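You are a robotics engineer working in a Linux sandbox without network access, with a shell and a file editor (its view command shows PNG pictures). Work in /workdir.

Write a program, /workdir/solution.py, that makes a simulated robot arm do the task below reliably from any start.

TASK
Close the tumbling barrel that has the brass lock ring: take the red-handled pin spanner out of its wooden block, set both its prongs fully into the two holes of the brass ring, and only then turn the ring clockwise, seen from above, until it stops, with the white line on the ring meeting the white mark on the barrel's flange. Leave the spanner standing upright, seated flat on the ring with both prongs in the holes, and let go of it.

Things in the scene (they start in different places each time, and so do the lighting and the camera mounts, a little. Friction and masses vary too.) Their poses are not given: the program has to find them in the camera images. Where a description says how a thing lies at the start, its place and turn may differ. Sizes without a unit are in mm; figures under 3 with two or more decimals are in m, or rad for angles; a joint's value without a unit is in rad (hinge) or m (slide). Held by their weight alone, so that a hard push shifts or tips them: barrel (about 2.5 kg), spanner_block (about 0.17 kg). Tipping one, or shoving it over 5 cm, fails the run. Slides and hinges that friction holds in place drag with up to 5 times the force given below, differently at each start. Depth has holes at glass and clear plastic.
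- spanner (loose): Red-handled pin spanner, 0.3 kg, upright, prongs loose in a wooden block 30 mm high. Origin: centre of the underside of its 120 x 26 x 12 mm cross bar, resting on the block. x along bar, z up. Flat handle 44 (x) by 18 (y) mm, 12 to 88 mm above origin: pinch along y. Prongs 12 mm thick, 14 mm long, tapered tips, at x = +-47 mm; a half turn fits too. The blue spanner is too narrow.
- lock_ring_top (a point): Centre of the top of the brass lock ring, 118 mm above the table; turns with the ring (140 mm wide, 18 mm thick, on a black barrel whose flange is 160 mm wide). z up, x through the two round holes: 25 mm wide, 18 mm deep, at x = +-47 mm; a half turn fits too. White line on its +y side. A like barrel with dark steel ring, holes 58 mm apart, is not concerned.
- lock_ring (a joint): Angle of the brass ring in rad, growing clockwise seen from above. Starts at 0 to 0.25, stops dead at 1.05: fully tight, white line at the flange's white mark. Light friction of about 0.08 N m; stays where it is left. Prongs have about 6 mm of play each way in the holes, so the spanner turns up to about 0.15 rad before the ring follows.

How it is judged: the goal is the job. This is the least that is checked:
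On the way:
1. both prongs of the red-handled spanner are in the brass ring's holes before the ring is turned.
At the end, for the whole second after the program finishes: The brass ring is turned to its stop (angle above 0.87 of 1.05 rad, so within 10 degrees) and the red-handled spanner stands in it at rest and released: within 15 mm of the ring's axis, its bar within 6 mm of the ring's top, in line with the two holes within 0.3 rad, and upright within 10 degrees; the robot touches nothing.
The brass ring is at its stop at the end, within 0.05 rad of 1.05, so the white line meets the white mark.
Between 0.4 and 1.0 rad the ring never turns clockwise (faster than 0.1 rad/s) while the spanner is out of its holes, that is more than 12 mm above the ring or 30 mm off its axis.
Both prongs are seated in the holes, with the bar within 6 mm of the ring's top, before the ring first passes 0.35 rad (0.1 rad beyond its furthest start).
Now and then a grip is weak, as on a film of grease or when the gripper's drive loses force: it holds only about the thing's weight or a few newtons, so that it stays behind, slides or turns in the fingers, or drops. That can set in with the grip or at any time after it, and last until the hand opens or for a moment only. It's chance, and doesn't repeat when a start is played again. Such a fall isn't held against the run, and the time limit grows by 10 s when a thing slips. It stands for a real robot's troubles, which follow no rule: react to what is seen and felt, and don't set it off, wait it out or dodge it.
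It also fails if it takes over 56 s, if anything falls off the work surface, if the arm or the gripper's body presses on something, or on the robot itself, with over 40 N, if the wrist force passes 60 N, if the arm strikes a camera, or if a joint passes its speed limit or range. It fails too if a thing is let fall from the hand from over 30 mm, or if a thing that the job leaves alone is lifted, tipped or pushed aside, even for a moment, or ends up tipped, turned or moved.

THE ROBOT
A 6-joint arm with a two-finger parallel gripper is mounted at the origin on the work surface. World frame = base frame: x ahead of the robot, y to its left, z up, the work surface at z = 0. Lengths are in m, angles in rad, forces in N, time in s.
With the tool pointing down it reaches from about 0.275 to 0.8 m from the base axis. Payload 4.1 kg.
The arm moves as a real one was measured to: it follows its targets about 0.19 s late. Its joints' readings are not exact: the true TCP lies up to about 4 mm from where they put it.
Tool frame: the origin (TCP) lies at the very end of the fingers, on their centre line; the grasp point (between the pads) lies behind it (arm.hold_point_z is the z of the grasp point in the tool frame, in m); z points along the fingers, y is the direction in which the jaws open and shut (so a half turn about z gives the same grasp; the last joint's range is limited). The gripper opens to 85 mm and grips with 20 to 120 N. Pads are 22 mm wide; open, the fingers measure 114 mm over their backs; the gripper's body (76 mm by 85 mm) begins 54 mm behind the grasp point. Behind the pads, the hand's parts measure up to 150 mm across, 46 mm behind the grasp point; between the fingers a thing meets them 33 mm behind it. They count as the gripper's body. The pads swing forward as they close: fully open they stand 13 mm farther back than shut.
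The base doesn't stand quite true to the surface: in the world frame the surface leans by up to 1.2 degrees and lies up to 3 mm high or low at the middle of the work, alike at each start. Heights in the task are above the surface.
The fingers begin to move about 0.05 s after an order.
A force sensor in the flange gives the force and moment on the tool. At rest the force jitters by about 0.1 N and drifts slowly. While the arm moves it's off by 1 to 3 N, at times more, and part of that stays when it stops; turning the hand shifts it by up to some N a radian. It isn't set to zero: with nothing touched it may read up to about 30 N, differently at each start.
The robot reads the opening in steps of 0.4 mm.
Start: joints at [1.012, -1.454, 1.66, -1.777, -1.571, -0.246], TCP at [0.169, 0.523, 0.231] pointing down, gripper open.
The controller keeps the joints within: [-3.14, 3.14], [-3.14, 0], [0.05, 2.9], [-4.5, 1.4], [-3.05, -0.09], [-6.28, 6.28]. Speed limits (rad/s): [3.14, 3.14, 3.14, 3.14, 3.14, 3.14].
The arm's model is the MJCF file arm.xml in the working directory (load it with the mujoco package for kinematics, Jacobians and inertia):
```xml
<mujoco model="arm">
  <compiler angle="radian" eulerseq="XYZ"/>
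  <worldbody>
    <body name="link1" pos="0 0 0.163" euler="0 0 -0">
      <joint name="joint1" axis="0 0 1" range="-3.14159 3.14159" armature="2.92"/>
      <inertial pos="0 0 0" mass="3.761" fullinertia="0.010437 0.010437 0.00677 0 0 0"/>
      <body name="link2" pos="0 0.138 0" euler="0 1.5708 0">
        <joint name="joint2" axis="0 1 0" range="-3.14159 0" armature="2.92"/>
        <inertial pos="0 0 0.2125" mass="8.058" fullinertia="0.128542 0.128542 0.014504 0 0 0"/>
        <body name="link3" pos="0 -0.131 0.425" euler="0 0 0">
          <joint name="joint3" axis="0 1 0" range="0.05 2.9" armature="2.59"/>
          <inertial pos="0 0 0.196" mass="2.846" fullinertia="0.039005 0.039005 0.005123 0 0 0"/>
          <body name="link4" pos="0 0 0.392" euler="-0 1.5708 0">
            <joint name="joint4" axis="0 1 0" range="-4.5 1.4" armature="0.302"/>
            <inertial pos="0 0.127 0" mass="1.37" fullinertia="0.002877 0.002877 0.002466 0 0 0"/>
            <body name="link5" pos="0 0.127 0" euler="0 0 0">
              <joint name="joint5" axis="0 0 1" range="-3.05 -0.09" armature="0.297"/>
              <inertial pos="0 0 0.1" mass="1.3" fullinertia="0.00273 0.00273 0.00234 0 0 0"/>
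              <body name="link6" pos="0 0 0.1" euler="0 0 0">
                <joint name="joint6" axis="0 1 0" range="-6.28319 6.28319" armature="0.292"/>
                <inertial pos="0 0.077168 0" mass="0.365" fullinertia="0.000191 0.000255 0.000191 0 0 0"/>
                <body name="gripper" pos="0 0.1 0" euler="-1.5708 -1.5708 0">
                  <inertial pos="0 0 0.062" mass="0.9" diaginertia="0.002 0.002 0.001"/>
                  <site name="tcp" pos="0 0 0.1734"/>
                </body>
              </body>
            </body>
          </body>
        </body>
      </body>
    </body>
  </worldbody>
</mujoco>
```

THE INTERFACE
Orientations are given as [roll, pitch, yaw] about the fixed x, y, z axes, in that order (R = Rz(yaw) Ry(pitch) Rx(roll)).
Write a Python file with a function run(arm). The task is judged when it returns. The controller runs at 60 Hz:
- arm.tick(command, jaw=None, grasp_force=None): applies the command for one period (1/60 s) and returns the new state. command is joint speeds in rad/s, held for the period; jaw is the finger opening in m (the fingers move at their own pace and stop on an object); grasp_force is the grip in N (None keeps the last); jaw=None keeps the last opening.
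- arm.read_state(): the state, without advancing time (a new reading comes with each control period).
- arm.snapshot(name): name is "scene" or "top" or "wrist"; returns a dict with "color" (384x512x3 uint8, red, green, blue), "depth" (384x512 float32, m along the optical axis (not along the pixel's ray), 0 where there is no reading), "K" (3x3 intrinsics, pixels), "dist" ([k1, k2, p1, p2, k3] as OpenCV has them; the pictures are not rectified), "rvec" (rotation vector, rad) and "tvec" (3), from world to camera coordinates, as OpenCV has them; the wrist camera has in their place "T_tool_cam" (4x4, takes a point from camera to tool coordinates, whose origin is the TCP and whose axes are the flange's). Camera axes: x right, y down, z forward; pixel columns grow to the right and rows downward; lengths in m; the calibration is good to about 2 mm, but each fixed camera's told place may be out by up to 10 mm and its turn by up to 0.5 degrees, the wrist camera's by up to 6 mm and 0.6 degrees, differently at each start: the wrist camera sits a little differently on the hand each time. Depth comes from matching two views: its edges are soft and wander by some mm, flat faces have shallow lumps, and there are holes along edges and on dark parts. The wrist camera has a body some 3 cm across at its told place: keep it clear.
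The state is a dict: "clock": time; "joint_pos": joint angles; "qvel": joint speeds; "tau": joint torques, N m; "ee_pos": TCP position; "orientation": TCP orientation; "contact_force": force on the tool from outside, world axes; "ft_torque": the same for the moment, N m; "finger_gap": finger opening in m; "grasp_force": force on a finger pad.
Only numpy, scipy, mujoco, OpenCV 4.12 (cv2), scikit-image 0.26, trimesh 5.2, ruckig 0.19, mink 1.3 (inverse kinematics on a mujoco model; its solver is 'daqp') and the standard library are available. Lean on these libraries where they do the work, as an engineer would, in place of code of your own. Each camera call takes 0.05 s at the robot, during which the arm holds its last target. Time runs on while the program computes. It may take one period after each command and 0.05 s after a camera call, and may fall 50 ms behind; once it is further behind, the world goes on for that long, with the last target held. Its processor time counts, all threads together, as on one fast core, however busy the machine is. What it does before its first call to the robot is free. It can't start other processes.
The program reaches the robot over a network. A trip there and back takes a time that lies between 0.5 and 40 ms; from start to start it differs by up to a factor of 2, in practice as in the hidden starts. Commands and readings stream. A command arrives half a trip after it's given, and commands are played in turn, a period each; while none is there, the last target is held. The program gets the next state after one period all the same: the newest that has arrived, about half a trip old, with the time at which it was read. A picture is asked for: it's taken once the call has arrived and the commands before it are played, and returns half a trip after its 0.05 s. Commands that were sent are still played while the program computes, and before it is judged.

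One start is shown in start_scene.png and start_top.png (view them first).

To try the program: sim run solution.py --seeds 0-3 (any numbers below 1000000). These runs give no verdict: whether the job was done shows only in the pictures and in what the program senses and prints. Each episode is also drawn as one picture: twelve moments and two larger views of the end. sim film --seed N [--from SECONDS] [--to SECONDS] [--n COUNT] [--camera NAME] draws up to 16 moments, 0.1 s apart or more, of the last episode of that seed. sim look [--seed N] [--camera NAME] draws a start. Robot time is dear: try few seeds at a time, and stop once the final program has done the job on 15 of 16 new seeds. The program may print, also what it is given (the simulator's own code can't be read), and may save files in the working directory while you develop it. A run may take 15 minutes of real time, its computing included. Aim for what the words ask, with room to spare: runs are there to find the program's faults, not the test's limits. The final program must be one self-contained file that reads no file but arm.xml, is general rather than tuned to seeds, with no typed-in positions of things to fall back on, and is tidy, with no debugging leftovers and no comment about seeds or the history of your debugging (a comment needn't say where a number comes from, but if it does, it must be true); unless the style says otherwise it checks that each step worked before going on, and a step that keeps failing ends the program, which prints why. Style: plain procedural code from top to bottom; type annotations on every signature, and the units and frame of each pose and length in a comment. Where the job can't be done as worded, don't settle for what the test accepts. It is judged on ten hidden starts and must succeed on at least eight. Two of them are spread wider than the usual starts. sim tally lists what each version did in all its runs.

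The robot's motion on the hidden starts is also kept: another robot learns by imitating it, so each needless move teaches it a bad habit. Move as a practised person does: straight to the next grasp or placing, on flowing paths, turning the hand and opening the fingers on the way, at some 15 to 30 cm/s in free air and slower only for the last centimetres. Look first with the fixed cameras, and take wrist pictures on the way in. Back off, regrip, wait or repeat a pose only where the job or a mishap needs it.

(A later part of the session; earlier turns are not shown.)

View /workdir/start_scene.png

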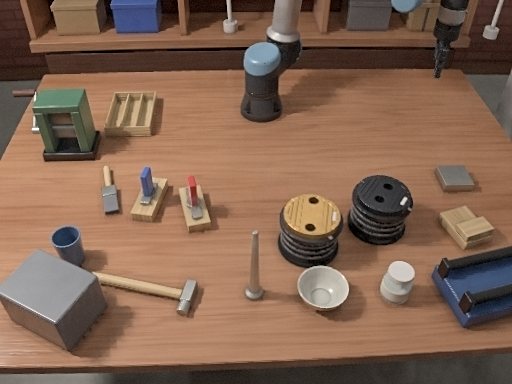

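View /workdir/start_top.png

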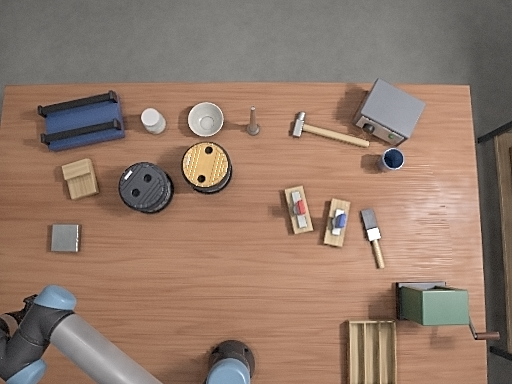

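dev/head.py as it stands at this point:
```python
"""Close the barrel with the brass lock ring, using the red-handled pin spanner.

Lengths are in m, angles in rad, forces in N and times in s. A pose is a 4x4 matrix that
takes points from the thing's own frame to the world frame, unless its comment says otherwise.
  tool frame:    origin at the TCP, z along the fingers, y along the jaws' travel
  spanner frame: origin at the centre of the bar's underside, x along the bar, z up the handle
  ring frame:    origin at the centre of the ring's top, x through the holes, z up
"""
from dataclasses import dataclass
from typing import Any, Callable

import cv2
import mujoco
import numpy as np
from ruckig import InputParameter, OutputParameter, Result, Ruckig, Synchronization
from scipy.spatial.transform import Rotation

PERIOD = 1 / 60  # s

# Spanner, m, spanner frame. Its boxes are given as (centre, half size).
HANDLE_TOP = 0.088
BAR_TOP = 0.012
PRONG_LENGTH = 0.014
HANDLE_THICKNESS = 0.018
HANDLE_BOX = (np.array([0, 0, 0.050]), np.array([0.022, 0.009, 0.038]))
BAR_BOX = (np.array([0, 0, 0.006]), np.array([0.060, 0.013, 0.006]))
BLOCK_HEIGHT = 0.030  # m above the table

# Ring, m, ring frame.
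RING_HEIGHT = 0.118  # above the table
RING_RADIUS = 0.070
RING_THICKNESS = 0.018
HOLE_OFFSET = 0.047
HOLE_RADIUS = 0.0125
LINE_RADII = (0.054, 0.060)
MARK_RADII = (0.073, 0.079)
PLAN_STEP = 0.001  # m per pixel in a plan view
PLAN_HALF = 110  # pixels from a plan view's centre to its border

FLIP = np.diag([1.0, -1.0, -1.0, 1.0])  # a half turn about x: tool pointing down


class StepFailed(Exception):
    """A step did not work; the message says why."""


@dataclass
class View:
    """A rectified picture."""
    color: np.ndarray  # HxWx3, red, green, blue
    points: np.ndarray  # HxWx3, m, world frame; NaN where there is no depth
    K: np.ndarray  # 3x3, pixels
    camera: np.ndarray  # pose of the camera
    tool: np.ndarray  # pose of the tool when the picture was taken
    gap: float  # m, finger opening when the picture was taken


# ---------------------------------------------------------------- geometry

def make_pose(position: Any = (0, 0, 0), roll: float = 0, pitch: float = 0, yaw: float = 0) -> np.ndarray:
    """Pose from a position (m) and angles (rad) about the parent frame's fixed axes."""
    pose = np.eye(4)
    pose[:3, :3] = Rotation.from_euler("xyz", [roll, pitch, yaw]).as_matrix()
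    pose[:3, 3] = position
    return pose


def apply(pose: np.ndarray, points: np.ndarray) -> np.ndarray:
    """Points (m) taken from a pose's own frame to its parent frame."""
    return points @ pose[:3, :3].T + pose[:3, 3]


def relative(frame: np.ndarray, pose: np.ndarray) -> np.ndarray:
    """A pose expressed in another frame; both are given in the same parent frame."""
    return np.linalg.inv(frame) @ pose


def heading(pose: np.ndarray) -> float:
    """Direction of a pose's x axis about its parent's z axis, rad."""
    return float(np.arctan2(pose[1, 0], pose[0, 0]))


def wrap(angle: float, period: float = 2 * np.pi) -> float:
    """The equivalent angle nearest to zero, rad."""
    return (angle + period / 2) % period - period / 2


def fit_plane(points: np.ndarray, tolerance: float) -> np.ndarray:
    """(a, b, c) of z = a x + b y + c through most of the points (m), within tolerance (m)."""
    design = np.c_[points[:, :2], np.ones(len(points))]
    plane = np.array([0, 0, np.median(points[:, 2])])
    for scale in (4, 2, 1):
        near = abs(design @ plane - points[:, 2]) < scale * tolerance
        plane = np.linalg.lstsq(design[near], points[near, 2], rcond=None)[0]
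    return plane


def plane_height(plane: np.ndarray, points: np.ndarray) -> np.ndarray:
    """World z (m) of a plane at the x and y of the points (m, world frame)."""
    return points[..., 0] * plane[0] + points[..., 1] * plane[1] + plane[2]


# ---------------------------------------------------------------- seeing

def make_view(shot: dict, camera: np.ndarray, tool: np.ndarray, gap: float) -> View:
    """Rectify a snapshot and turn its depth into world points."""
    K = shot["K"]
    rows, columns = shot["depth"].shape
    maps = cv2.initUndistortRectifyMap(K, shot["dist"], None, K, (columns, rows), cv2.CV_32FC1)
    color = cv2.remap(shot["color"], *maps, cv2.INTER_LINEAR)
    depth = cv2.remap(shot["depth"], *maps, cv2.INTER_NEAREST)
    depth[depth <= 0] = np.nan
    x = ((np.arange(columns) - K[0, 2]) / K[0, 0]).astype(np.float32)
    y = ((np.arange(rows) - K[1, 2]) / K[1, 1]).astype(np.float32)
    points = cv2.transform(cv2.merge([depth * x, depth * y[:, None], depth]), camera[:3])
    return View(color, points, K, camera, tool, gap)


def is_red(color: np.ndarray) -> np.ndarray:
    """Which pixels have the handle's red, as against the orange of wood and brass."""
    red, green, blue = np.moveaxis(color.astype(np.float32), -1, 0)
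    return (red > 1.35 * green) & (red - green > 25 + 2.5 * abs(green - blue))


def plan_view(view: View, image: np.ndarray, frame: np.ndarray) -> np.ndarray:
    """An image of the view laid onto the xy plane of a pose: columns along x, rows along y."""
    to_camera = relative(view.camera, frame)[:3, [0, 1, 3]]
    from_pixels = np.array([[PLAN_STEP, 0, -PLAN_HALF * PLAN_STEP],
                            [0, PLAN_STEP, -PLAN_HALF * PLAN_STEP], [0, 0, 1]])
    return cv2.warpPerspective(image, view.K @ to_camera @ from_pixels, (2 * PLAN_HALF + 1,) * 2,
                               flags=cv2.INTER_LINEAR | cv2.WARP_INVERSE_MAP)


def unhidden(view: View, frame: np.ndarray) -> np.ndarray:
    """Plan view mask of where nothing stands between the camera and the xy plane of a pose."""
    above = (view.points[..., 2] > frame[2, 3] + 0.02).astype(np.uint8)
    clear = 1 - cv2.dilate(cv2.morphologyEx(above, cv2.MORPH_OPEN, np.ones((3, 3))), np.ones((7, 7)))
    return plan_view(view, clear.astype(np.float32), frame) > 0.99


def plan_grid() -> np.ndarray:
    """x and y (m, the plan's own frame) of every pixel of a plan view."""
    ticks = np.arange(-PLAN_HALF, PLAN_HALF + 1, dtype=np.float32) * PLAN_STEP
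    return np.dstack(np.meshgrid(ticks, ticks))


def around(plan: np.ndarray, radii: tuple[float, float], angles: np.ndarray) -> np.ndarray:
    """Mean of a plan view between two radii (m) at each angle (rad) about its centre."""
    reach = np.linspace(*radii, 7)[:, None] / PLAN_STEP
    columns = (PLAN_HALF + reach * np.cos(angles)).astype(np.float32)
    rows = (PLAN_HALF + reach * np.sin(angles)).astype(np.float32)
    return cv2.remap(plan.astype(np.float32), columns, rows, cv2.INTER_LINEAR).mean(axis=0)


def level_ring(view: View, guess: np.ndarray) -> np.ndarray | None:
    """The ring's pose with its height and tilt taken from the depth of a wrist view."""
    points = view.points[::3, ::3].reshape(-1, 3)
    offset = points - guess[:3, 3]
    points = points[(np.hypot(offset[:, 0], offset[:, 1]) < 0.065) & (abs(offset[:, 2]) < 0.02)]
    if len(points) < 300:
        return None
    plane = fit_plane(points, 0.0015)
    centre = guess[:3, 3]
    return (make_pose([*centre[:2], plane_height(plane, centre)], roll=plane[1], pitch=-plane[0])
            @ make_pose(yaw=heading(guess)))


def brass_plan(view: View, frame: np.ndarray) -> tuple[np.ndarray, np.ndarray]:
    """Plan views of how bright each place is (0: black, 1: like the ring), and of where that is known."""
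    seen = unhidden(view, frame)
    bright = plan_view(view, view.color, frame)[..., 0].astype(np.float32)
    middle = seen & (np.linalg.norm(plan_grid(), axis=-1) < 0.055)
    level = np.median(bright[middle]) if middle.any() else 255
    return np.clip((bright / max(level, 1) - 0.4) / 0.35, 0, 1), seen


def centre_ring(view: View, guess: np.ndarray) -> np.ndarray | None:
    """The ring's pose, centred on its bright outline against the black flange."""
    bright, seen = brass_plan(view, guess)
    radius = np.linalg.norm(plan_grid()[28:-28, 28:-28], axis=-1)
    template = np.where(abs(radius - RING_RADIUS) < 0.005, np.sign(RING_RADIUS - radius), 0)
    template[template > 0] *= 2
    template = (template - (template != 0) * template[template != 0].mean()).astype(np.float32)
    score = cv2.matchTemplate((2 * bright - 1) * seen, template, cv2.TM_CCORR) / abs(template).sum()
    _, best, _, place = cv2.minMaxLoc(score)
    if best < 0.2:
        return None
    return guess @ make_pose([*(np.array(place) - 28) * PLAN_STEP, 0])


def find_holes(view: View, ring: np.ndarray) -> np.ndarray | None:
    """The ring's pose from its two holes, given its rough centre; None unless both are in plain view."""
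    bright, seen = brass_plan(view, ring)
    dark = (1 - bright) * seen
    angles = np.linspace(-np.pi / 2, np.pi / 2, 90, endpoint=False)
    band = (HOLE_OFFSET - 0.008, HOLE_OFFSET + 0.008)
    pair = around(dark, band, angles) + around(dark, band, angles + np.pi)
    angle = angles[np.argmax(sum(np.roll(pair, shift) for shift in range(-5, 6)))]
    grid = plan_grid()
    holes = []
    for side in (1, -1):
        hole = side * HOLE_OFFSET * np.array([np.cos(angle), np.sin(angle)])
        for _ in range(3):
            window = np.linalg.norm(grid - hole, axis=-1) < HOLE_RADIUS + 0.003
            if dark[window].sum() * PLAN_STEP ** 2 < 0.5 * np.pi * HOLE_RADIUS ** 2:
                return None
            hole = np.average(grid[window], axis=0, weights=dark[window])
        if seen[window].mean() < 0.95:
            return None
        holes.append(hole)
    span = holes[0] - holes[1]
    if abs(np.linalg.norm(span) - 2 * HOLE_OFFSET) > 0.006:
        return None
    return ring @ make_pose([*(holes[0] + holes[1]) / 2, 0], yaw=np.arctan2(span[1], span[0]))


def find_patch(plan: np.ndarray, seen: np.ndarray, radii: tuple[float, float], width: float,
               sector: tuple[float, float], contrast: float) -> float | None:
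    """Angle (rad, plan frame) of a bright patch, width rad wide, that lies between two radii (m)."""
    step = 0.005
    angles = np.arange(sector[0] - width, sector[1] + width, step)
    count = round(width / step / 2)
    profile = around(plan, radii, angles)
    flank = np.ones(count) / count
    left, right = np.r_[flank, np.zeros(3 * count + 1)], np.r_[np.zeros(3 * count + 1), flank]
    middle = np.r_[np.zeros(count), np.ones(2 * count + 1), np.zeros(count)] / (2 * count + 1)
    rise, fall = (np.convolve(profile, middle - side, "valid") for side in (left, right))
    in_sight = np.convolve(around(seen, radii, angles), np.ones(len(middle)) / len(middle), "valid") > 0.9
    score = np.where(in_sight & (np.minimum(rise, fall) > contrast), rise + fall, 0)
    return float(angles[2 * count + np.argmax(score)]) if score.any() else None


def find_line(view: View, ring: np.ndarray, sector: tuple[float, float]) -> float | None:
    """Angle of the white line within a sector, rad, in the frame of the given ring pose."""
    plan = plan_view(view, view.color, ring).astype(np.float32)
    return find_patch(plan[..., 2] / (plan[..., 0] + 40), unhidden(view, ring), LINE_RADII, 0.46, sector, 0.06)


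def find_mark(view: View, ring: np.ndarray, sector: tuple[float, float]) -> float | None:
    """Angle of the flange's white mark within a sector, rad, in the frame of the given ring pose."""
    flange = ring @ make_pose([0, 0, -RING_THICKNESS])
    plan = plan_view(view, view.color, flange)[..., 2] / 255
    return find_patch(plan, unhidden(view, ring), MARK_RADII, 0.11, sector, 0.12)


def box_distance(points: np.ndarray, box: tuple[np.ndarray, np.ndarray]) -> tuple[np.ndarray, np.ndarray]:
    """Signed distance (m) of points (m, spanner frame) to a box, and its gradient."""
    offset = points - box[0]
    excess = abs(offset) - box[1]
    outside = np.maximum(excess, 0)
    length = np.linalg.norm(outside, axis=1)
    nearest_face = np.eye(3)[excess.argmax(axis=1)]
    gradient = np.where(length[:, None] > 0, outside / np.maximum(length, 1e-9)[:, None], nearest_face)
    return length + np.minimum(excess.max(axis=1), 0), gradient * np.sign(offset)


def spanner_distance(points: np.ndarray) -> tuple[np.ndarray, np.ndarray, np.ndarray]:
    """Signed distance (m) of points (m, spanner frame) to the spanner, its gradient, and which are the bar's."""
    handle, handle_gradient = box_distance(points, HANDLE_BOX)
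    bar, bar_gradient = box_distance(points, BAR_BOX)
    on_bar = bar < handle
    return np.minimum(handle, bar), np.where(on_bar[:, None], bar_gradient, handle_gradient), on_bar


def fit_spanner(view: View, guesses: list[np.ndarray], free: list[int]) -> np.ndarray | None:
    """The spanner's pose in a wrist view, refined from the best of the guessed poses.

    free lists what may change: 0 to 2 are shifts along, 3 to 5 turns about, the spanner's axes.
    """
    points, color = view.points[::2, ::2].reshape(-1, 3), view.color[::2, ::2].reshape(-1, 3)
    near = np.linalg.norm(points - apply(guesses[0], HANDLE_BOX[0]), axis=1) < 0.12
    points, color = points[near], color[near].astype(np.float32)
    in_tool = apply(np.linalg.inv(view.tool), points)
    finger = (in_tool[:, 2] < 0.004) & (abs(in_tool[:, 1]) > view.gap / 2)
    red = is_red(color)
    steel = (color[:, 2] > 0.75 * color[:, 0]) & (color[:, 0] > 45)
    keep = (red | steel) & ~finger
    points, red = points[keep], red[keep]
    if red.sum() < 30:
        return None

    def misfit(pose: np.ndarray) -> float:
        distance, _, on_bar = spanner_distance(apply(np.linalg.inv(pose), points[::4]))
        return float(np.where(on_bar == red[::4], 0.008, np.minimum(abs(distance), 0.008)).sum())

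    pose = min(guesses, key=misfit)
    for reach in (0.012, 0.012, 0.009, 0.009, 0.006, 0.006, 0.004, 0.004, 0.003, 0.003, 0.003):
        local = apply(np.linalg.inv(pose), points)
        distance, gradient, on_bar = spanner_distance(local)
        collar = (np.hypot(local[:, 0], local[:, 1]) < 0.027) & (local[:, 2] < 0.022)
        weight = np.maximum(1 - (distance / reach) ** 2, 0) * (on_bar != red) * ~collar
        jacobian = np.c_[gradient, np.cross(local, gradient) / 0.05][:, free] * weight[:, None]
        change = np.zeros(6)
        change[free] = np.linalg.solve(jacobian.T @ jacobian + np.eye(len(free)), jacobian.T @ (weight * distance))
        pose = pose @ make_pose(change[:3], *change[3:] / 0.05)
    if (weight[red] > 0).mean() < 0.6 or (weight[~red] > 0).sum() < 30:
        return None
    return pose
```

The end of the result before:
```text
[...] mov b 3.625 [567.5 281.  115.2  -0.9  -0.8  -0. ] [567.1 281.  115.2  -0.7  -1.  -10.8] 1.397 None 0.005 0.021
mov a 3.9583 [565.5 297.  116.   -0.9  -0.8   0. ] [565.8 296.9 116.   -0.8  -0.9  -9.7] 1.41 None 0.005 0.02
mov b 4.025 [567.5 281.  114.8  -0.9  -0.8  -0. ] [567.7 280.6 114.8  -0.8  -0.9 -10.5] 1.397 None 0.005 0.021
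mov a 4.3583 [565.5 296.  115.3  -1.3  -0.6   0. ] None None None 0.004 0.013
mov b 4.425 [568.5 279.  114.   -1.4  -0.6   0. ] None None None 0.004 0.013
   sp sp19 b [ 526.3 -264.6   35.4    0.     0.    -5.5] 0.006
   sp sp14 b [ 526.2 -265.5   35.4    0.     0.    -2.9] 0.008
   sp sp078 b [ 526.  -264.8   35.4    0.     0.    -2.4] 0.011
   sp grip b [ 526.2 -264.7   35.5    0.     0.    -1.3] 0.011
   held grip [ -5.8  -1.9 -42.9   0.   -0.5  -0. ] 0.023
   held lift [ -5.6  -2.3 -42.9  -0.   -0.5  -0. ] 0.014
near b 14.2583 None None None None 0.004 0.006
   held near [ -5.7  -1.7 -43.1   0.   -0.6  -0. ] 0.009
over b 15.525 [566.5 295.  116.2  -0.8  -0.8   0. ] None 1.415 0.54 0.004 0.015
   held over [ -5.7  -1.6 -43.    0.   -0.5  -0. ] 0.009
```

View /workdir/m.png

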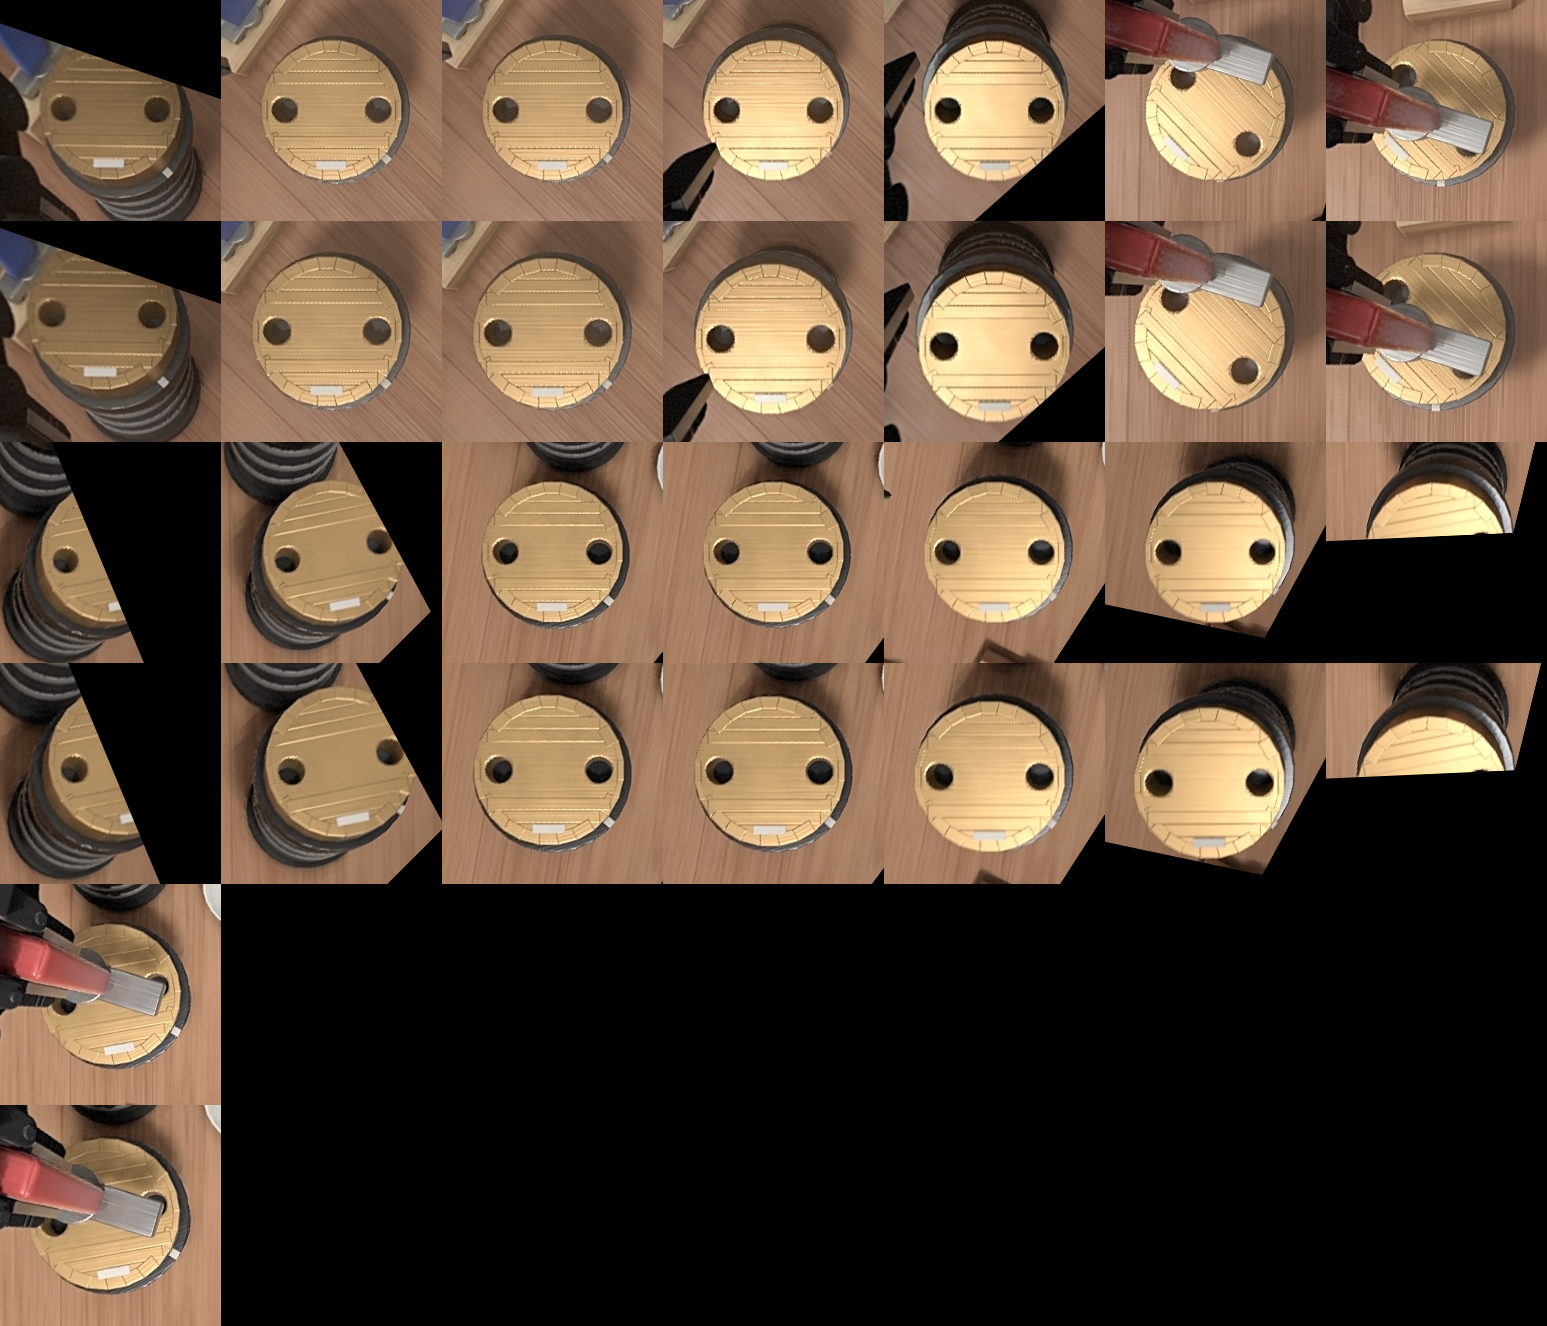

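```bash
cd /workdir; python - <<'E'
s=open('dev/head.py').read()
s=s.replace('''    bright = plan_view(view, view.color, frame)[..., 0].astype(np.float32)
''','''    far_below = view.points[..., 2] < frame[2, 3] - 0.05
    bright = plan_view(view, np.where(far_below, 0, view.color[..., 0]).astype(np.float32), frame)
''')
open('dev/head.py','w').write(s)
E
cat > dev/tail.py <<'E'


def table_plane(view: View) -> np.ndarray:
    """The work surface in a fixed camera's view, as (a, b, c) of z = a x + b y + c, m, world frame."""
    points = view.points[::5, ::5].reshape(-1, 3)
    in_reach = (np.hypot(points[:, 0], points[:, 1]) < 0.8) & (points[:, 0] > 0.2)
    return fit_plane(points[in_reach & (abs(points[:, 2]) < 0.04)], 0.005)


def heights(view: View) -> np.ndarray:
    """Height above the work surface (m) of each pixel of a fixed camera's view."""
    return view.points[..., 2] - plane_height(table_plane(view), view.points)


def spot_ring(view: View) -> np.ndarray | None:
    """Rough pose of the brass ring from a fixed camera."""
    height = heights(view)
    red, green, blue = np.moveaxis(view.color.astype(np.float32), -1, 0)
    brass = (abs(height - RING_HEIGHT) < 0.02) & (green > 1.12 * blue + 8) & (green > 0.62 * red)
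    share = cv2.blur(brass.astype(np.float32), (31, 31))
    for _ in range(3):
        row, column = np.unravel_index(share.argmax(), share.shape)
        if share[row, column] < 0.2:
            break
        window = np.s_[max(row - 25, 0):row + 26, max(column - 25, 0):column + 26]
        share[window] = 0
        ring = centre_ring(view, make_pose(np.median(view.points[window][brass[window]], axis=0)))
        ring = None if ring is None else find_holes(view, ring)
        if ring is not None:
            return make_pose([*ring[:2, 3], RING_HEIGHT], yaw=heading(ring))
    return None


def spot_spanner(view: View) -> np.ndarray | None:
    """Rough pose of the spanner in its block from a fixed camera."""
    height = heights(view)
    red = is_red(view.color) & (height > 0.05) & (height < 0.14)
    count, labels, stats, _ = cv2.connectedComponentsWithStats(red.astype(np.uint8))
    if count < 2:
        return None
    handle = view.points[labels == 1 + stats[1:, cv2.CC_STAT_AREA].argmax()]
    centre = np.median(handle[:, :2], axis=0)
    block = view.points[(height > 0.018) & (height < 0.06)][:, :2] - centre
    block = block[np.linalg.norm(block, axis=1) < 0.08]
    angles = np.radians(np.arange(-90, 90, 3))
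    across = abs(block @ np.array([-np.sin(angles), np.cos(angles)]))
    yaw = angles[np.maximum(0.03 - across, 0).sum(axis=0).argmax()]
    return make_pose([*centre, BLOCK_HEIGHT], yaw=yaw)


# ---------------------------------------------------------------- moving

@dataclass
class Rig:
    """The arm, and what has been commanded of it."""
    arm: Any
    model: mujoco.MjModel
    data: mujoco.MjData
    state: dict  # the newest reading
    joints: np.ndarray  # rad, commanded
    planner: Ruckig
    plan: InputParameter  # commanded tool motion: x, y, z (m), roll, pitch, yaw (rad), world frame
    jaw: float  # m, commanded opening
    camera_shift: np.ndarray  # m, tool frame: correction to the wrist camera's told place


def tool_pose(rig: Rig, joints: np.ndarray) -> np.ndarray:
    """Pose of the tool at the given joint angles (rad)."""
    rig.data.qpos[:] = joints
    mujoco.mj_kinematics(rig.model, rig.data)
    pose = np.eye(4)
    pose[:3, :3] = rig.data.site_xmat[0].reshape(3, 3)
    pose[:3, 3] = rig.data.site_xpos[0]
    return pose


def solve_joints(rig: Rig, goal: np.ndarray, joints: np.ndarray) -> np.ndarray:
    """Joint angles (rad) for a tool pose, found from joint angles close by."""
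    jacobian = np.zeros((6, 6))
    for _ in range(2):
        pose = tool_pose(rig, joints)
        mujoco.mj_comPos(rig.model, rig.data)
        mujoco.mj_jacSite(rig.model, rig.data, jacobian[:3], jacobian[3:], 0)
        error = np.r_[goal[:3, 3] - pose[:3, 3], Rotation.from_matrix(goal[:3, :3] @ pose[:3, :3].T).as_rotvec()]
        joints = joints + np.linalg.solve(jacobian.T @ jacobian + 1e-5 * np.eye(6), jacobian.T @ error)
    return joints


def coordinates(pose: np.ndarray, near_yaw: float) -> np.ndarray:
    """x, y, z (m), roll, pitch, yaw (rad) of a tool pose; roll and pitch are 0 when it points down."""
    roll, pitch, yaw = Rotation.from_matrix((pose @ FLIP)[:3, :3]).as_euler("xyz")
    return np.r_[pose[:3, 3], roll, pitch, near_yaw + wrap(yaw - near_yaw)]


def commanded(rig: Rig) -> np.ndarray:
    """The tool pose last commanded."""
    place = rig.plan.current_position
    return make_pose(place[:3], *place[3:]) @ FLIP


def measured(rig: Rig) -> np.ndarray:
    """The tool pose last read."""
    return tool_pose(rig, rig.state["joint_pos"])


def tick(rig: Rig) -> None:
    """Send one period's command towards the planned pose."""
    joints = solve_joints(rig, commanded(rig), rig.joints)
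    speeds = (np.clip(joints, *rig.model.jnt_range.T) - rig.joints) / PERIOD
    speeds /= max(1.0, abs(speeds).max() / JOINT_SPEED)
    rig.joints = rig.joints + speeds * PERIOD
    rig.state = rig.arm.tick(speeds, jaw=rig.jaw, grasp_force=GRIP_FORCE)


def halt(rig: Rig) -> None:
    """Stop where the arm is, taking back the lead that the commands have over it."""
    rig.plan.current_position = coordinates(measured(rig), rig.plan.current_position[5])
    rig.plan.current_velocity = rig.plan.current_acceleration = [0.0] * 6


def wait(rig: Rig, duration: float, until: Callable[[], bool] = lambda: False) -> bool:
    """Hold the commanded pose for a time (s); True if until() ended the wait."""
    for _ in range(round(duration / PERIOD)):
        tick(rig)
        if until():
            return True
    return False


def move(rig: Rig, goal: np.ndarray, speed: float = TRAVEL_SPEED, spin: float = TRAVEL_SPIN,
         until: Callable[[], bool] = lambda: False, sink: float = 0.0) -> bool:
    """Steer the tool to a pose, going on smoothly from its present motion; True if until() cut it short.

    speed (m/s) and spin (rad/s) are limits; the tool arrives moving down at sink (m/s).
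    """
    plan, step = rig.plan, OutputParameter(6)
    target = coordinates(goal, plan.current_position[5])
    way = abs(target[:2] - plan.current_position[:2]) + 1e-9
    level_speed = speed * way.max() / np.linalg.norm(way)
    plan.target_position = target
    plan.target_velocity = [0, 0, -sink, 0, 0, 0]
    plan.max_velocity = [level_speed, level_speed, min(speed, CLIMB_SPEED), spin, spin, spin]
    result = Result.Working
    while result == Result.Working:
        if until():
            return True
        result = rig.planner.update(plan, step)
        step.pass_to_input(plan)
        tick(rig)
    return False


def connect(arm: Any) -> Rig:
    """Set up the kinematics and the motion planner at the arm's present pose."""
    model = mujoco.MjModel.from_xml_path("arm.xml")
    plan = InputParameter(6)
    plan.max_acceleration = [0.8, 0.8, 0.8, 4.0, 4.0, 4.0]
    plan.max_jerk = [6.0, 6.0, 6.0, 30.0, 30.0, 30.0]
    plan.per_dof_synchronization = [Synchronization.Time] * 2 + [Synchronization.No] + [Synchronization.Time] * 3
    state = arm.read_state()
    rig = Rig(arm, model, mujoco.MjData(model), state, np.array(state["joint_pos"]), Ruckig(6, PERIOD), plan,
              JAW_WIDE, np.zeros(3))
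    halt(rig)
    return rig


def look(rig: Rig, name: str = "wrist") -> View:
    """Take a picture; the arm may be moving."""
    before = rig.arm.read_state()
    shot = rig.arm.snapshot(name)
    rig.state = after = rig.arm.read_state()
    share = min(1.0, SNAPSHOT_TIME / max(after["clock"] - before["clock"], 1e-6))
    tool = tool_pose(rig, share * np.array(before["joint_pos"]) + (1 - share) * np.array(after["joint_pos"]))
    if name == "wrist":
        camera = tool @ make_pose(rig.camera_shift) @ shot["T_tool_cam"]
    else:
        from_world = np.eye(4)
        from_world[:3, :3] = cv2.Rodrigues(np.array(shot["rvec"]))[0]
        from_world[:3, 3] = shot["tvec"]
        camera = np.linalg.inv(from_world)
    return make_view(shot, camera, tool, before["finger_gap"])


def calibrate_wrist_camera(rig: Rig) -> None:
    """Correct the wrist camera's place so that it sees the open fingertips where they are."""
    view = look(rig)
    points = apply(np.linalg.inv(view.tool), view.points[::2, ::2].reshape(-1, 3))
    tips = points[(abs(points[:, 2] + 0.018) < 0.022) & (abs(points[:, 0]) < 0.03)]
    left, right = tips[tips[:, 1] > 0.02], tips[tips[:, 1] < -0.02]
    if min(len(left), len(right)) > 50:
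        middle = (np.percentile(left[:, 1], 15) + np.percentile(right[:, 1], 85)) / 2
        rig.camera_shift = np.array([PAD_HALF_WIDTH - np.percentile(tips[:, 0], 90), -middle, 0])


def distance_to(rig: Rig, goal: np.ndarray) -> float:
    """Level distance (m) from the commanded tool pose to a pose."""
    return float(np.linalg.norm(goal[:2, 3] - rig.plan.current_position[:2]))


def at_height(pose: np.ndarray, z: float) -> np.ndarray:
    """The pose moved up or down to world height z (m)."""
    return make_pose([0, 0, z - pose[2, 3]]) @ pose


def facing(pose: np.ndarray, yaw: float) -> np.ndarray:
    """The pose, or its half turn about its z axis, whichever heads nearer to yaw (rad)."""
    return pose @ make_pose(yaw=np.pi) if abs(wrap(heading(pose) - yaw)) > np.pi / 2 else pose
E
cat > dev/task.py <<'E'


def run(arm):
    rig = connect(arm)
    top = look(rig, "top")
    ring, spanner = spot_ring(top), spot_spanner(top)
    calibrate_wrist_camera(rig)
    spanner = facing(spanner, heading(ring))
    grip = make_pose([0, 0, 0.046]) @ FLIP
    P('ring', ring); P('sp', spanner); print(rig.camera_shift)
    rig.jaw = JAW_READY
    over = at_height(spanner @ grip, 0.165)
    move(rig, at_height(over, 0.2), until=lambda: distance_to(rig, over) < 0.15)
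    move(rig, over, until=lambda: distance_to(rig, over) < 0.02)
    view = look(rig)
    spanner = fit_spanner(view, [spanner @ make_pose([x, y, 0]) for x in (0, -.012, .012) for y in (0, -.01, .01, -.02, .02)], [0, 1, 2, 5])
    P('sp', spanner)
    move(rig, spanner @ grip, speed=0.18)
    wait(rig, 0.1)
    rig.jaw = 0
    wait(rig, 1.0, lambda: rig.state['grasp_force'] > 0.7 * GRIP_FORCE)
    up = at_height(commanded(rig), 0.118 + 0.014 + 0.03 + 0.046)
    move(rig, up, until=lambda: commanded(rig)[2, 3] > up[2, 3] - 0.045)
    over = at_height(ring @ grip, up[2, 3])
    def held(view):
        p = fit_spanner(view, [view.tool @ np.linalg.inv(grip) @ make_pose([0, 0, -d]) for d in (0, .01, .02, .03)], [0, 1, 2, 4])
        P('grip', relative(p, view.tool) @ FLIP)
        return relative(p, view.tool)
    move(rig, over, until=lambda: distance_to(rig, over) < 0.08)
    view = look(rig)
    grip = held(view)
    r = centre_ring(view, level_ring(view, ring)); P('c', r)
    h = find_holes(view, r); P('h', h)
    ring = facing(h, heading(ring)) if h is not None else r
    over = at_height(ring @ grip, up[2, 3])
    move(rig, over, until=lambda: distance_to(rig, over) < 0.003)
    view = look(rig)
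    grip = held(view)
    ring = centre_ring(view, level_ring(view, ring)); P('c', ring)
    line, mark = find_line(view, ring, (1.4, 1.75)), find_mark(view, ring, (.4, .9))
    print(line, mark)
    move(rig, ring @ make_pose([0, 0, 0.017]) @ grip, speed=0.1, sink=0.03)
    f0 = rig.state['contact_force'][2]
    touch = lambda: rig.state['contact_force'][2] - f0 > 4
    a = move(rig, ring @ make_pose([0, 0, 0.003]) @ grip, speed=0.03, sink=0.01, until=touch) or move(rig, ring @ make_pose([0, 0, -0.004]) @ grip, speed=0.01, until=touch) or wait(rig, .3, touch)
    halt(rig)
    P('seat', relative(ring, measured(rig) @ np.linalg.inv(grip)))
    seat = commanded(rig)
    t0 = rig.state['ft_torque'][2]
    turned = lambda a: ring @ make_pose(yaw=-a) @ relative(ring, seat)
    left = np.pi / 2 - mark + 0.138
    tq = lambda: rig.state['ft_torque'][2] - t0
    move(rig, turned(1.4), spin=0.7, until=lambda: -wrap(heading(commanded(rig)) - heading(seat)) > left - 0.2)
    move(rig, turned(left + 0.15), spin=0.13, until=lambda: tq() > 0.7)
    print('turned', -wrap(heading(measured(rig)) - heading(seat)), left)
    halt(rig)
    wait(rig, .2)
    view = look(rig)
    print(find_line(view, ring, (mark - .3, mark + .5)), mark, find_mark(view, ring, (mark - .2, mark + .2)))
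    rig.jaw = JAW_READY
    wait(rig, 1.0, lambda: rig.state['finger_gap'] > 0.035)
    move(rig, make_pose([0, 0, 0.075]) @ commanded(rig))
    view = look(rig)
    print(find_line(view, ring, (mark - .3, mark + .5)), mark, find_mark(view, ring, (mark - .2, mark + .2)))
    P('end', relative(ring, fit_spanner(view, [ring @ make_pose(yaw=-left)], [0, 1, 2, 3, 4, 5])))

def P(n, T):
    print(n, None if T is None else np.r_[T[:3,3]*1000,Rotation.from_matrix(T[:3,:3]).as_euler('xyz',degrees=True)].round(1))
E
python - <<'E'
s=open('/workdir/dev/head.py').read()
s=s.replace('''PERIOD = 1 / 60  # s
''','''PERIOD = 1 / 60  # s
SNAPSHOT_TIME = 0.05  # s from a picture's being taken to the reading that follows it
TRAVEL_SPEED = 0.28  # m/s
CLIMB_SPEED = 0.22  # m/s
TRAVEL_SPIN = 1.5  # rad/s
JOINT_SPEED = 2.5  # rad/s
GRIP_FORCE = 70.0  # N
JAW_WIDE = 0.085  # m
JAW_READY = 0.050  # m
PAD_HALF_WIDTH = 0.011  # m
''')
open('/workdir/dev/head.py','w').write(s)
E
cat > dev/rec.py <<'E'


_run = run
def run(arm):
    import pickle, os, traceback
    class Rec:
        hold_point_z = arm.hold_point_z
        log = []; pics = []
        def tick(s, c, jaw=None, grasp_force=None):
            st = arm.tick(c, jaw=jaw, grasp_force=grasp_force); s.log.append((st, np.array(c), jaw)); return st
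        def read_state(s): return arm.read_state()
        def snapshot(s, n):
            a = arm.read_state(); im = arm.snapshot(n); s.pics.append((n, im, a, arm.read_state())); return im
    r = Rec()
    try: _run(r)
    except Exception: print(traceback.format_exc())
    n = f'data/r{len(os.listdir("data"))}.pkl'; print(n)
    pickle.dump((r.pics, r.log), open(n, 'wb'))
E
cat dev/head.py dev/tail.py dev/task.py dev/rec.py > dev/try.py
cat > dev/p3.py <<'E'
import pickle,sys,time,glob
exec(open('dev/try.py').read())
for f in sorted(glob.glob('data/g*')):
    d=pickle.load(open(f,'rb'))
    for n in('top','scene'):
        s=d[n];F=np.eye(4);F[:3,:3]=cv2.Rodrigues(s['rvec'])[0];F[:3,3]=s['tvec']
        t=time.process_time();v=make_view(s,np.linalg.inv(F),np.eye(4),0)
        P(n,spot_ring(v));P(n,spot_spanner(v));print(time.process_time()-t)
E
OPENBLAS_NUM_THREADS=1 python dev/p3.py; python dev/p2.py | grep -E '^(near|over)'
```

```text
top [471.9 141.5 118.    0.    0.   29.6]
top [ 563.3 -188.7   30.     0.     0.    -6. ]
0.04112743900000004
scene [473.7 145.3 118.    0.    0.   29.9]
scene [ 580.2 -183.7   30.     0.     0.   -18. ]
0.040960845999999995
top [427.6 107.2 118.    0.    0.   45.4]
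top [ 603.1 -256.8   30.     0.     0.    15. ]
0.029736629999999986
scene [435.7  95.4 118.    0.    0.   45.5]
scene [ 627.7 -267.7   30.     0.     0.    27. ]
0.030047759000000007
top [606.7 346.4 118.    0.    0.   -2.5]
top [ 550.7 -317.8   30.     0.     0.    12. ]
0.030171318000000058
scene [603.5 341.9 118.    0.    0.   -2. ]
scene [ 573.3 -326.7   30.     0.     0.    24. ]
0.029106318000000075
top [573.6 298.8 118.    0.    0.  -10.6]
top [ 532.2 -258.5   30.     0.     0.     3. ]
0.029839291000000046
scene [557.4 303.6 118.    0.    0.  -10.3]
scene [ 532.8 -252.2   30.     0.     0.   -18. ]
0.028275033000000005
near b 12.8333 [433.   99.8 120.5  -0.7  -0.6   0. ] None 2.39 None 0.004 0.02
over b 14.1 [434.   99.8 120.5  -0.6  -0.4   0. ] None None 1.58 0.004 0.015
near b 14.2583 [565.5 295.  116.1  -0.9  -0.7   0. ] [566.3 294.6 116.1  -0.7  -0.9 -10.2] 1.416 0.541 0.004 0.021
over b 15.525 [566.5 295.  116.2  -0.8  -0.8   0. ] None 1.415 0.54 0.004 0.015
```

```bash
cd /workdir; sim run dev/try.py --seeds 1-6
```

```text
seed 1: ran (14.2 s)
  peaks (forces smoothed over 0.04 s; joint_speed as a share of its limit): {'wrist_N': 9.58, 'joint_speed': 0.22}
  printed:
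    ring [427.6 107.2 118.    0.    0.   45.4]
    sp [ 603.1 -256.8   30.     0.     0.    15. ]
    [0.00218611 0.00399331 0.        ]
    sp [ 614.8 -271.6   37.3    0.     0.    14.3]
    grip [ 0.6 -1.2 45.7  0.   0.  -0. ]
    c [ 4.347e+02  9.730e+01  1.200e+02 -1.000e+00  3.000e-01  4.540e+01]
    h [ 4.346e+02  9.700e+01  1.200e+02 -1.000e+00  3.000e-01  4.630e+01]
    grip [ 0.5 -0.9 45.7  0.   0.   0. ]
    c [ 4.361e+02  9.700e+01  1.203e+02 -9.000e-01  2.000e-01  4.630e+01]
    1.5900000000000005 0.7600000000000005
    seat [-0.1  0.2  0.   0.   0.   0. ]
    turned 0.9649289099404226 0.9487963267948961
    0.7450000000000004 0.7600000000000005 None
    0.7450000000000004 0.7600000000000005 0.7600000000000008
    end [ -0.8   1.    0.5  -0.7   0.  -55. ]
    data/r7.pkl
seed 2: ran (14.84 s)
  peaks (forces smoothed over 0.04 s; joint_speed as a share of its limit): {'wrist_N': 13.16, 'joint_speed': 0.24}
  printed:
    ring [573.6 298.8 118.    0.    0.  -10.6]
    sp [ 532.2 -258.5   30.     0.     0.     3. ]
    [ 0.00427402 -0.00077494  0.        ]
    sp [ 530.9 -264.5   36.2    0.     0.    -2.1]
    grip [ 0.6  1.1 47.2 -0.   0.6 -0. ]
    c [568.8 294.6 115.7  -0.9  -0.9 -10.6]
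    h [569.6 294.9 115.7  -0.9  -0.9 -10. ]
    grip [ 0.5  1.  47.2 -0.   0.6 -0. ]
    c [570.1 297.9 116.1  -0.7  -0.6 -10. ]
    1.5950000000000006 0.7150000000000004
    seat [-0.1 -0.1  0.2 -0.   0.   0. ]
    turned 1.0191714760186592 0.9937963267948962
    0.72 0.7150000000000004 None
    0.7100000000000001 0.7150000000000004 None
    end [ -3.2  -2.   -0.2  -2.2   0.2 -54.2]
    data/r8.pkl
seed 3: ran (13.97 s, 0.05 s of it while the program computed)
  peaks (forces smoothed over 0.04 s; joint_speed as a share of its limit): {'wrist_N': 7.47, 'joint_speed': 0.22}
  printed:
    ring [471.9 141.5 118.    0.    0.   29.6]
    sp [ 563.3 -188.7   30.     0.     0.    -6. ]
    [-0.00046422 -0.00033213  0.        ]
    sp [ 570.9 -183.5   37.6    0.     0.    -1.6]
    grip [ 0.6 -0.2 46.6  0.   0.6  0. ]
    c [ 4.743e+02  1.475e+02  1.209e+02 -8.000e-01 -1.000e-01  2.960e+01]
    h [ 4.744e+02  1.475e+02  1.209e+02 -8.000e-01 -1.000e-01  3.040e+01]
    grip [ 0.5 -0.6 46.5  0.   0.6  0. ]
    c [474.8 148.8 120.9  -0.7   0.   30.4]
    1.5850000000000004 0.6000000000000003
    seat [-0.2  0.1  0.1  0.   0.  -0. ]
    turned 1.1249633212423058 1.1087963267948964
    0.610000000000001 0.6000000000000003 0.5900000000000005
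    0.595000000000001 0.6000000000000003 0.5900000000000005
    end [  0.2  -0.   -0.9   0.   -0.1 -62.8]
    data/r6.pkl
seed 4: ran (15.87 s, 0.05 s of it while the program computed)
  peaks (forces smoothed over 0.04 s; joint_speed as a share of its limit): {'wrist_N': 8.04, 'joint_speed': 0.24}
  printed:
    ring [606.7 346.4 118.    0.    0.   -2.5]
    sp [ 550.7 -317.8   30.     0.     0.    12. ]
    [-1.58620940e-03  5.42273109e-05  0.00000000e+00]
    sp [ 567.9 -327.8   33.5    0.     0.    12.8]
    grip [ 0.2 -0.6 46.6  0.   0.5  0. ]
    c [ 6.128e+02  3.481e+02  1.138e+02 -4.000e-01 -6.000e-01 -2.500e+00]
    h [ 6.128e+02  3.475e+02  1.139e+02 -4.000e-01 -6.000e-01 -1.300e+00]
    grip [ 0.1 -1.2 46.6 -0.   0.7 -0. ]
    c [ 6.137e+02  3.465e+02  1.134e+02 -5.000e-01 -5.000e-01 -1.300e+00]
    1.5800000000000005 0.5650000000000003
    seat [-0.1 -0.1 -0.6 -0.   0.  -0. ]
    turned 1.1739954089923905 1.143796326794896
    0.5600000000000009 0.5650000000000003 None
    0.565000000000001 0.5650000000000003 0.5600000000000005
    end [ -0.4   0.4  -0.1  -0.4  -0.2 -65.1]
    data/r9.pkl
seed 5: ran (14.55 s)
  peaks (forces smoothed over 0.04 s; joint_speed as a share of its limit): {'wrist_N': 6.76, 'joint_speed': 0.23}
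  printed:
    ring [5.944e+02 4.000e-01 1.180e+02 0.000e+00 0.000e+00 1.260e+01]
    sp [ 544.9 -203.8   30.     0.     0.     6. ]
    [-0.00419585 -0.00147431  0.        ]
    sp [ 549.9 -206.1   33.7    0.     0.     2.5]
    grip [-0.1  1.7 47.1  0.   0.7 -0. ]
    c [ 5.976e+02  1.000e-01  1.182e+02 -1.100e+00 -5.000e-01  1.260e+01]
    h [ 5.979e+02  2.000e-01  1.182e+02 -1.100e+00 -5.000e-01  1.330e+01]
    grip [-0.4  0.7 47.3  0.   0.9 -0. ]
    c [ 5.986e+02  1.400e+00  1.186e+02 -1.100e+00 -5.000e-01  1.330e+01]
    1.6000000000000005 0.5300000000000002
    seat [-0.2  0.1 -0.1  0.   0.  -0. ]
    turned 1.31137677523389 1.1787963267948962
    0.4050000000000008 0.5300000000000002 None
    0.4050000000000008 0.5300000000000002 0.42000000000000043
    end [ -3.4  -1.3  -0.4  -3.4   0.  -68.4]
    data/r10.pkl
seed 6: ran (14.63 s)
  peaks (forces smoothed over 0.04 s; joint_speed as a share of its limit): {'wrist_N': 5.53, 'joint_speed': 0.24}
  printed:
    ring [459.7 228.4 118.    0.    0.   13.3]
    sp [ 554.  -265.8   30.     0.     0.    -3. ]
    [-0.00015831 -0.00185421  0.        ]
    sp [ 560.  -267.3   41.4    0.     0.    -5.7]
    grip [ 0.5  1.2 47.   0.   0.7 -0. ]
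    c [ 4.646e+02  2.337e+02  1.225e+02 -7.000e-01 -4.000e-01  1.330e+01]
    h [ 4.654e+02  2.329e+02  1.225e+02 -7.000e-01 -4.000e-01  1.360e+01]
    grip [ 0.4  1.3 47.   0.   0.8  0. ]
    c [ 4.649e+02  2.348e+02  1.223e+02 -6.000e-01 -2.000e-01  1.360e+01]
    1.5450000000000004 0.6300000000000003
    seat [-0.1  0.  -0.2  0.   0.   0. ]
    turned 1.0811122886799591 1.0787963267948961
    0.625000000000001 0.6300000000000003 None
    0.620000000000001 0.6300000000000003 None
    end [ -0.2   0.4  -0.5  -0.5  -0.2 -58.9]
    data/r11.pkl
seed 1 drawn, picture: /workdir/pics/film_12_1.png
seed 2 drawn, picture: /workdir/pics/film_12_2.png
seed 3 drawn, picture: /workdir/pics/film_12_3.png
seed 4 drawn, picture: /workdir/pics/film_12_4.png
seed 5 drawn, picture: /workdir/pics/film_12_5.png
seed 6 drawn, picture: /workdir/pics/film_12_6.png
6 run
```

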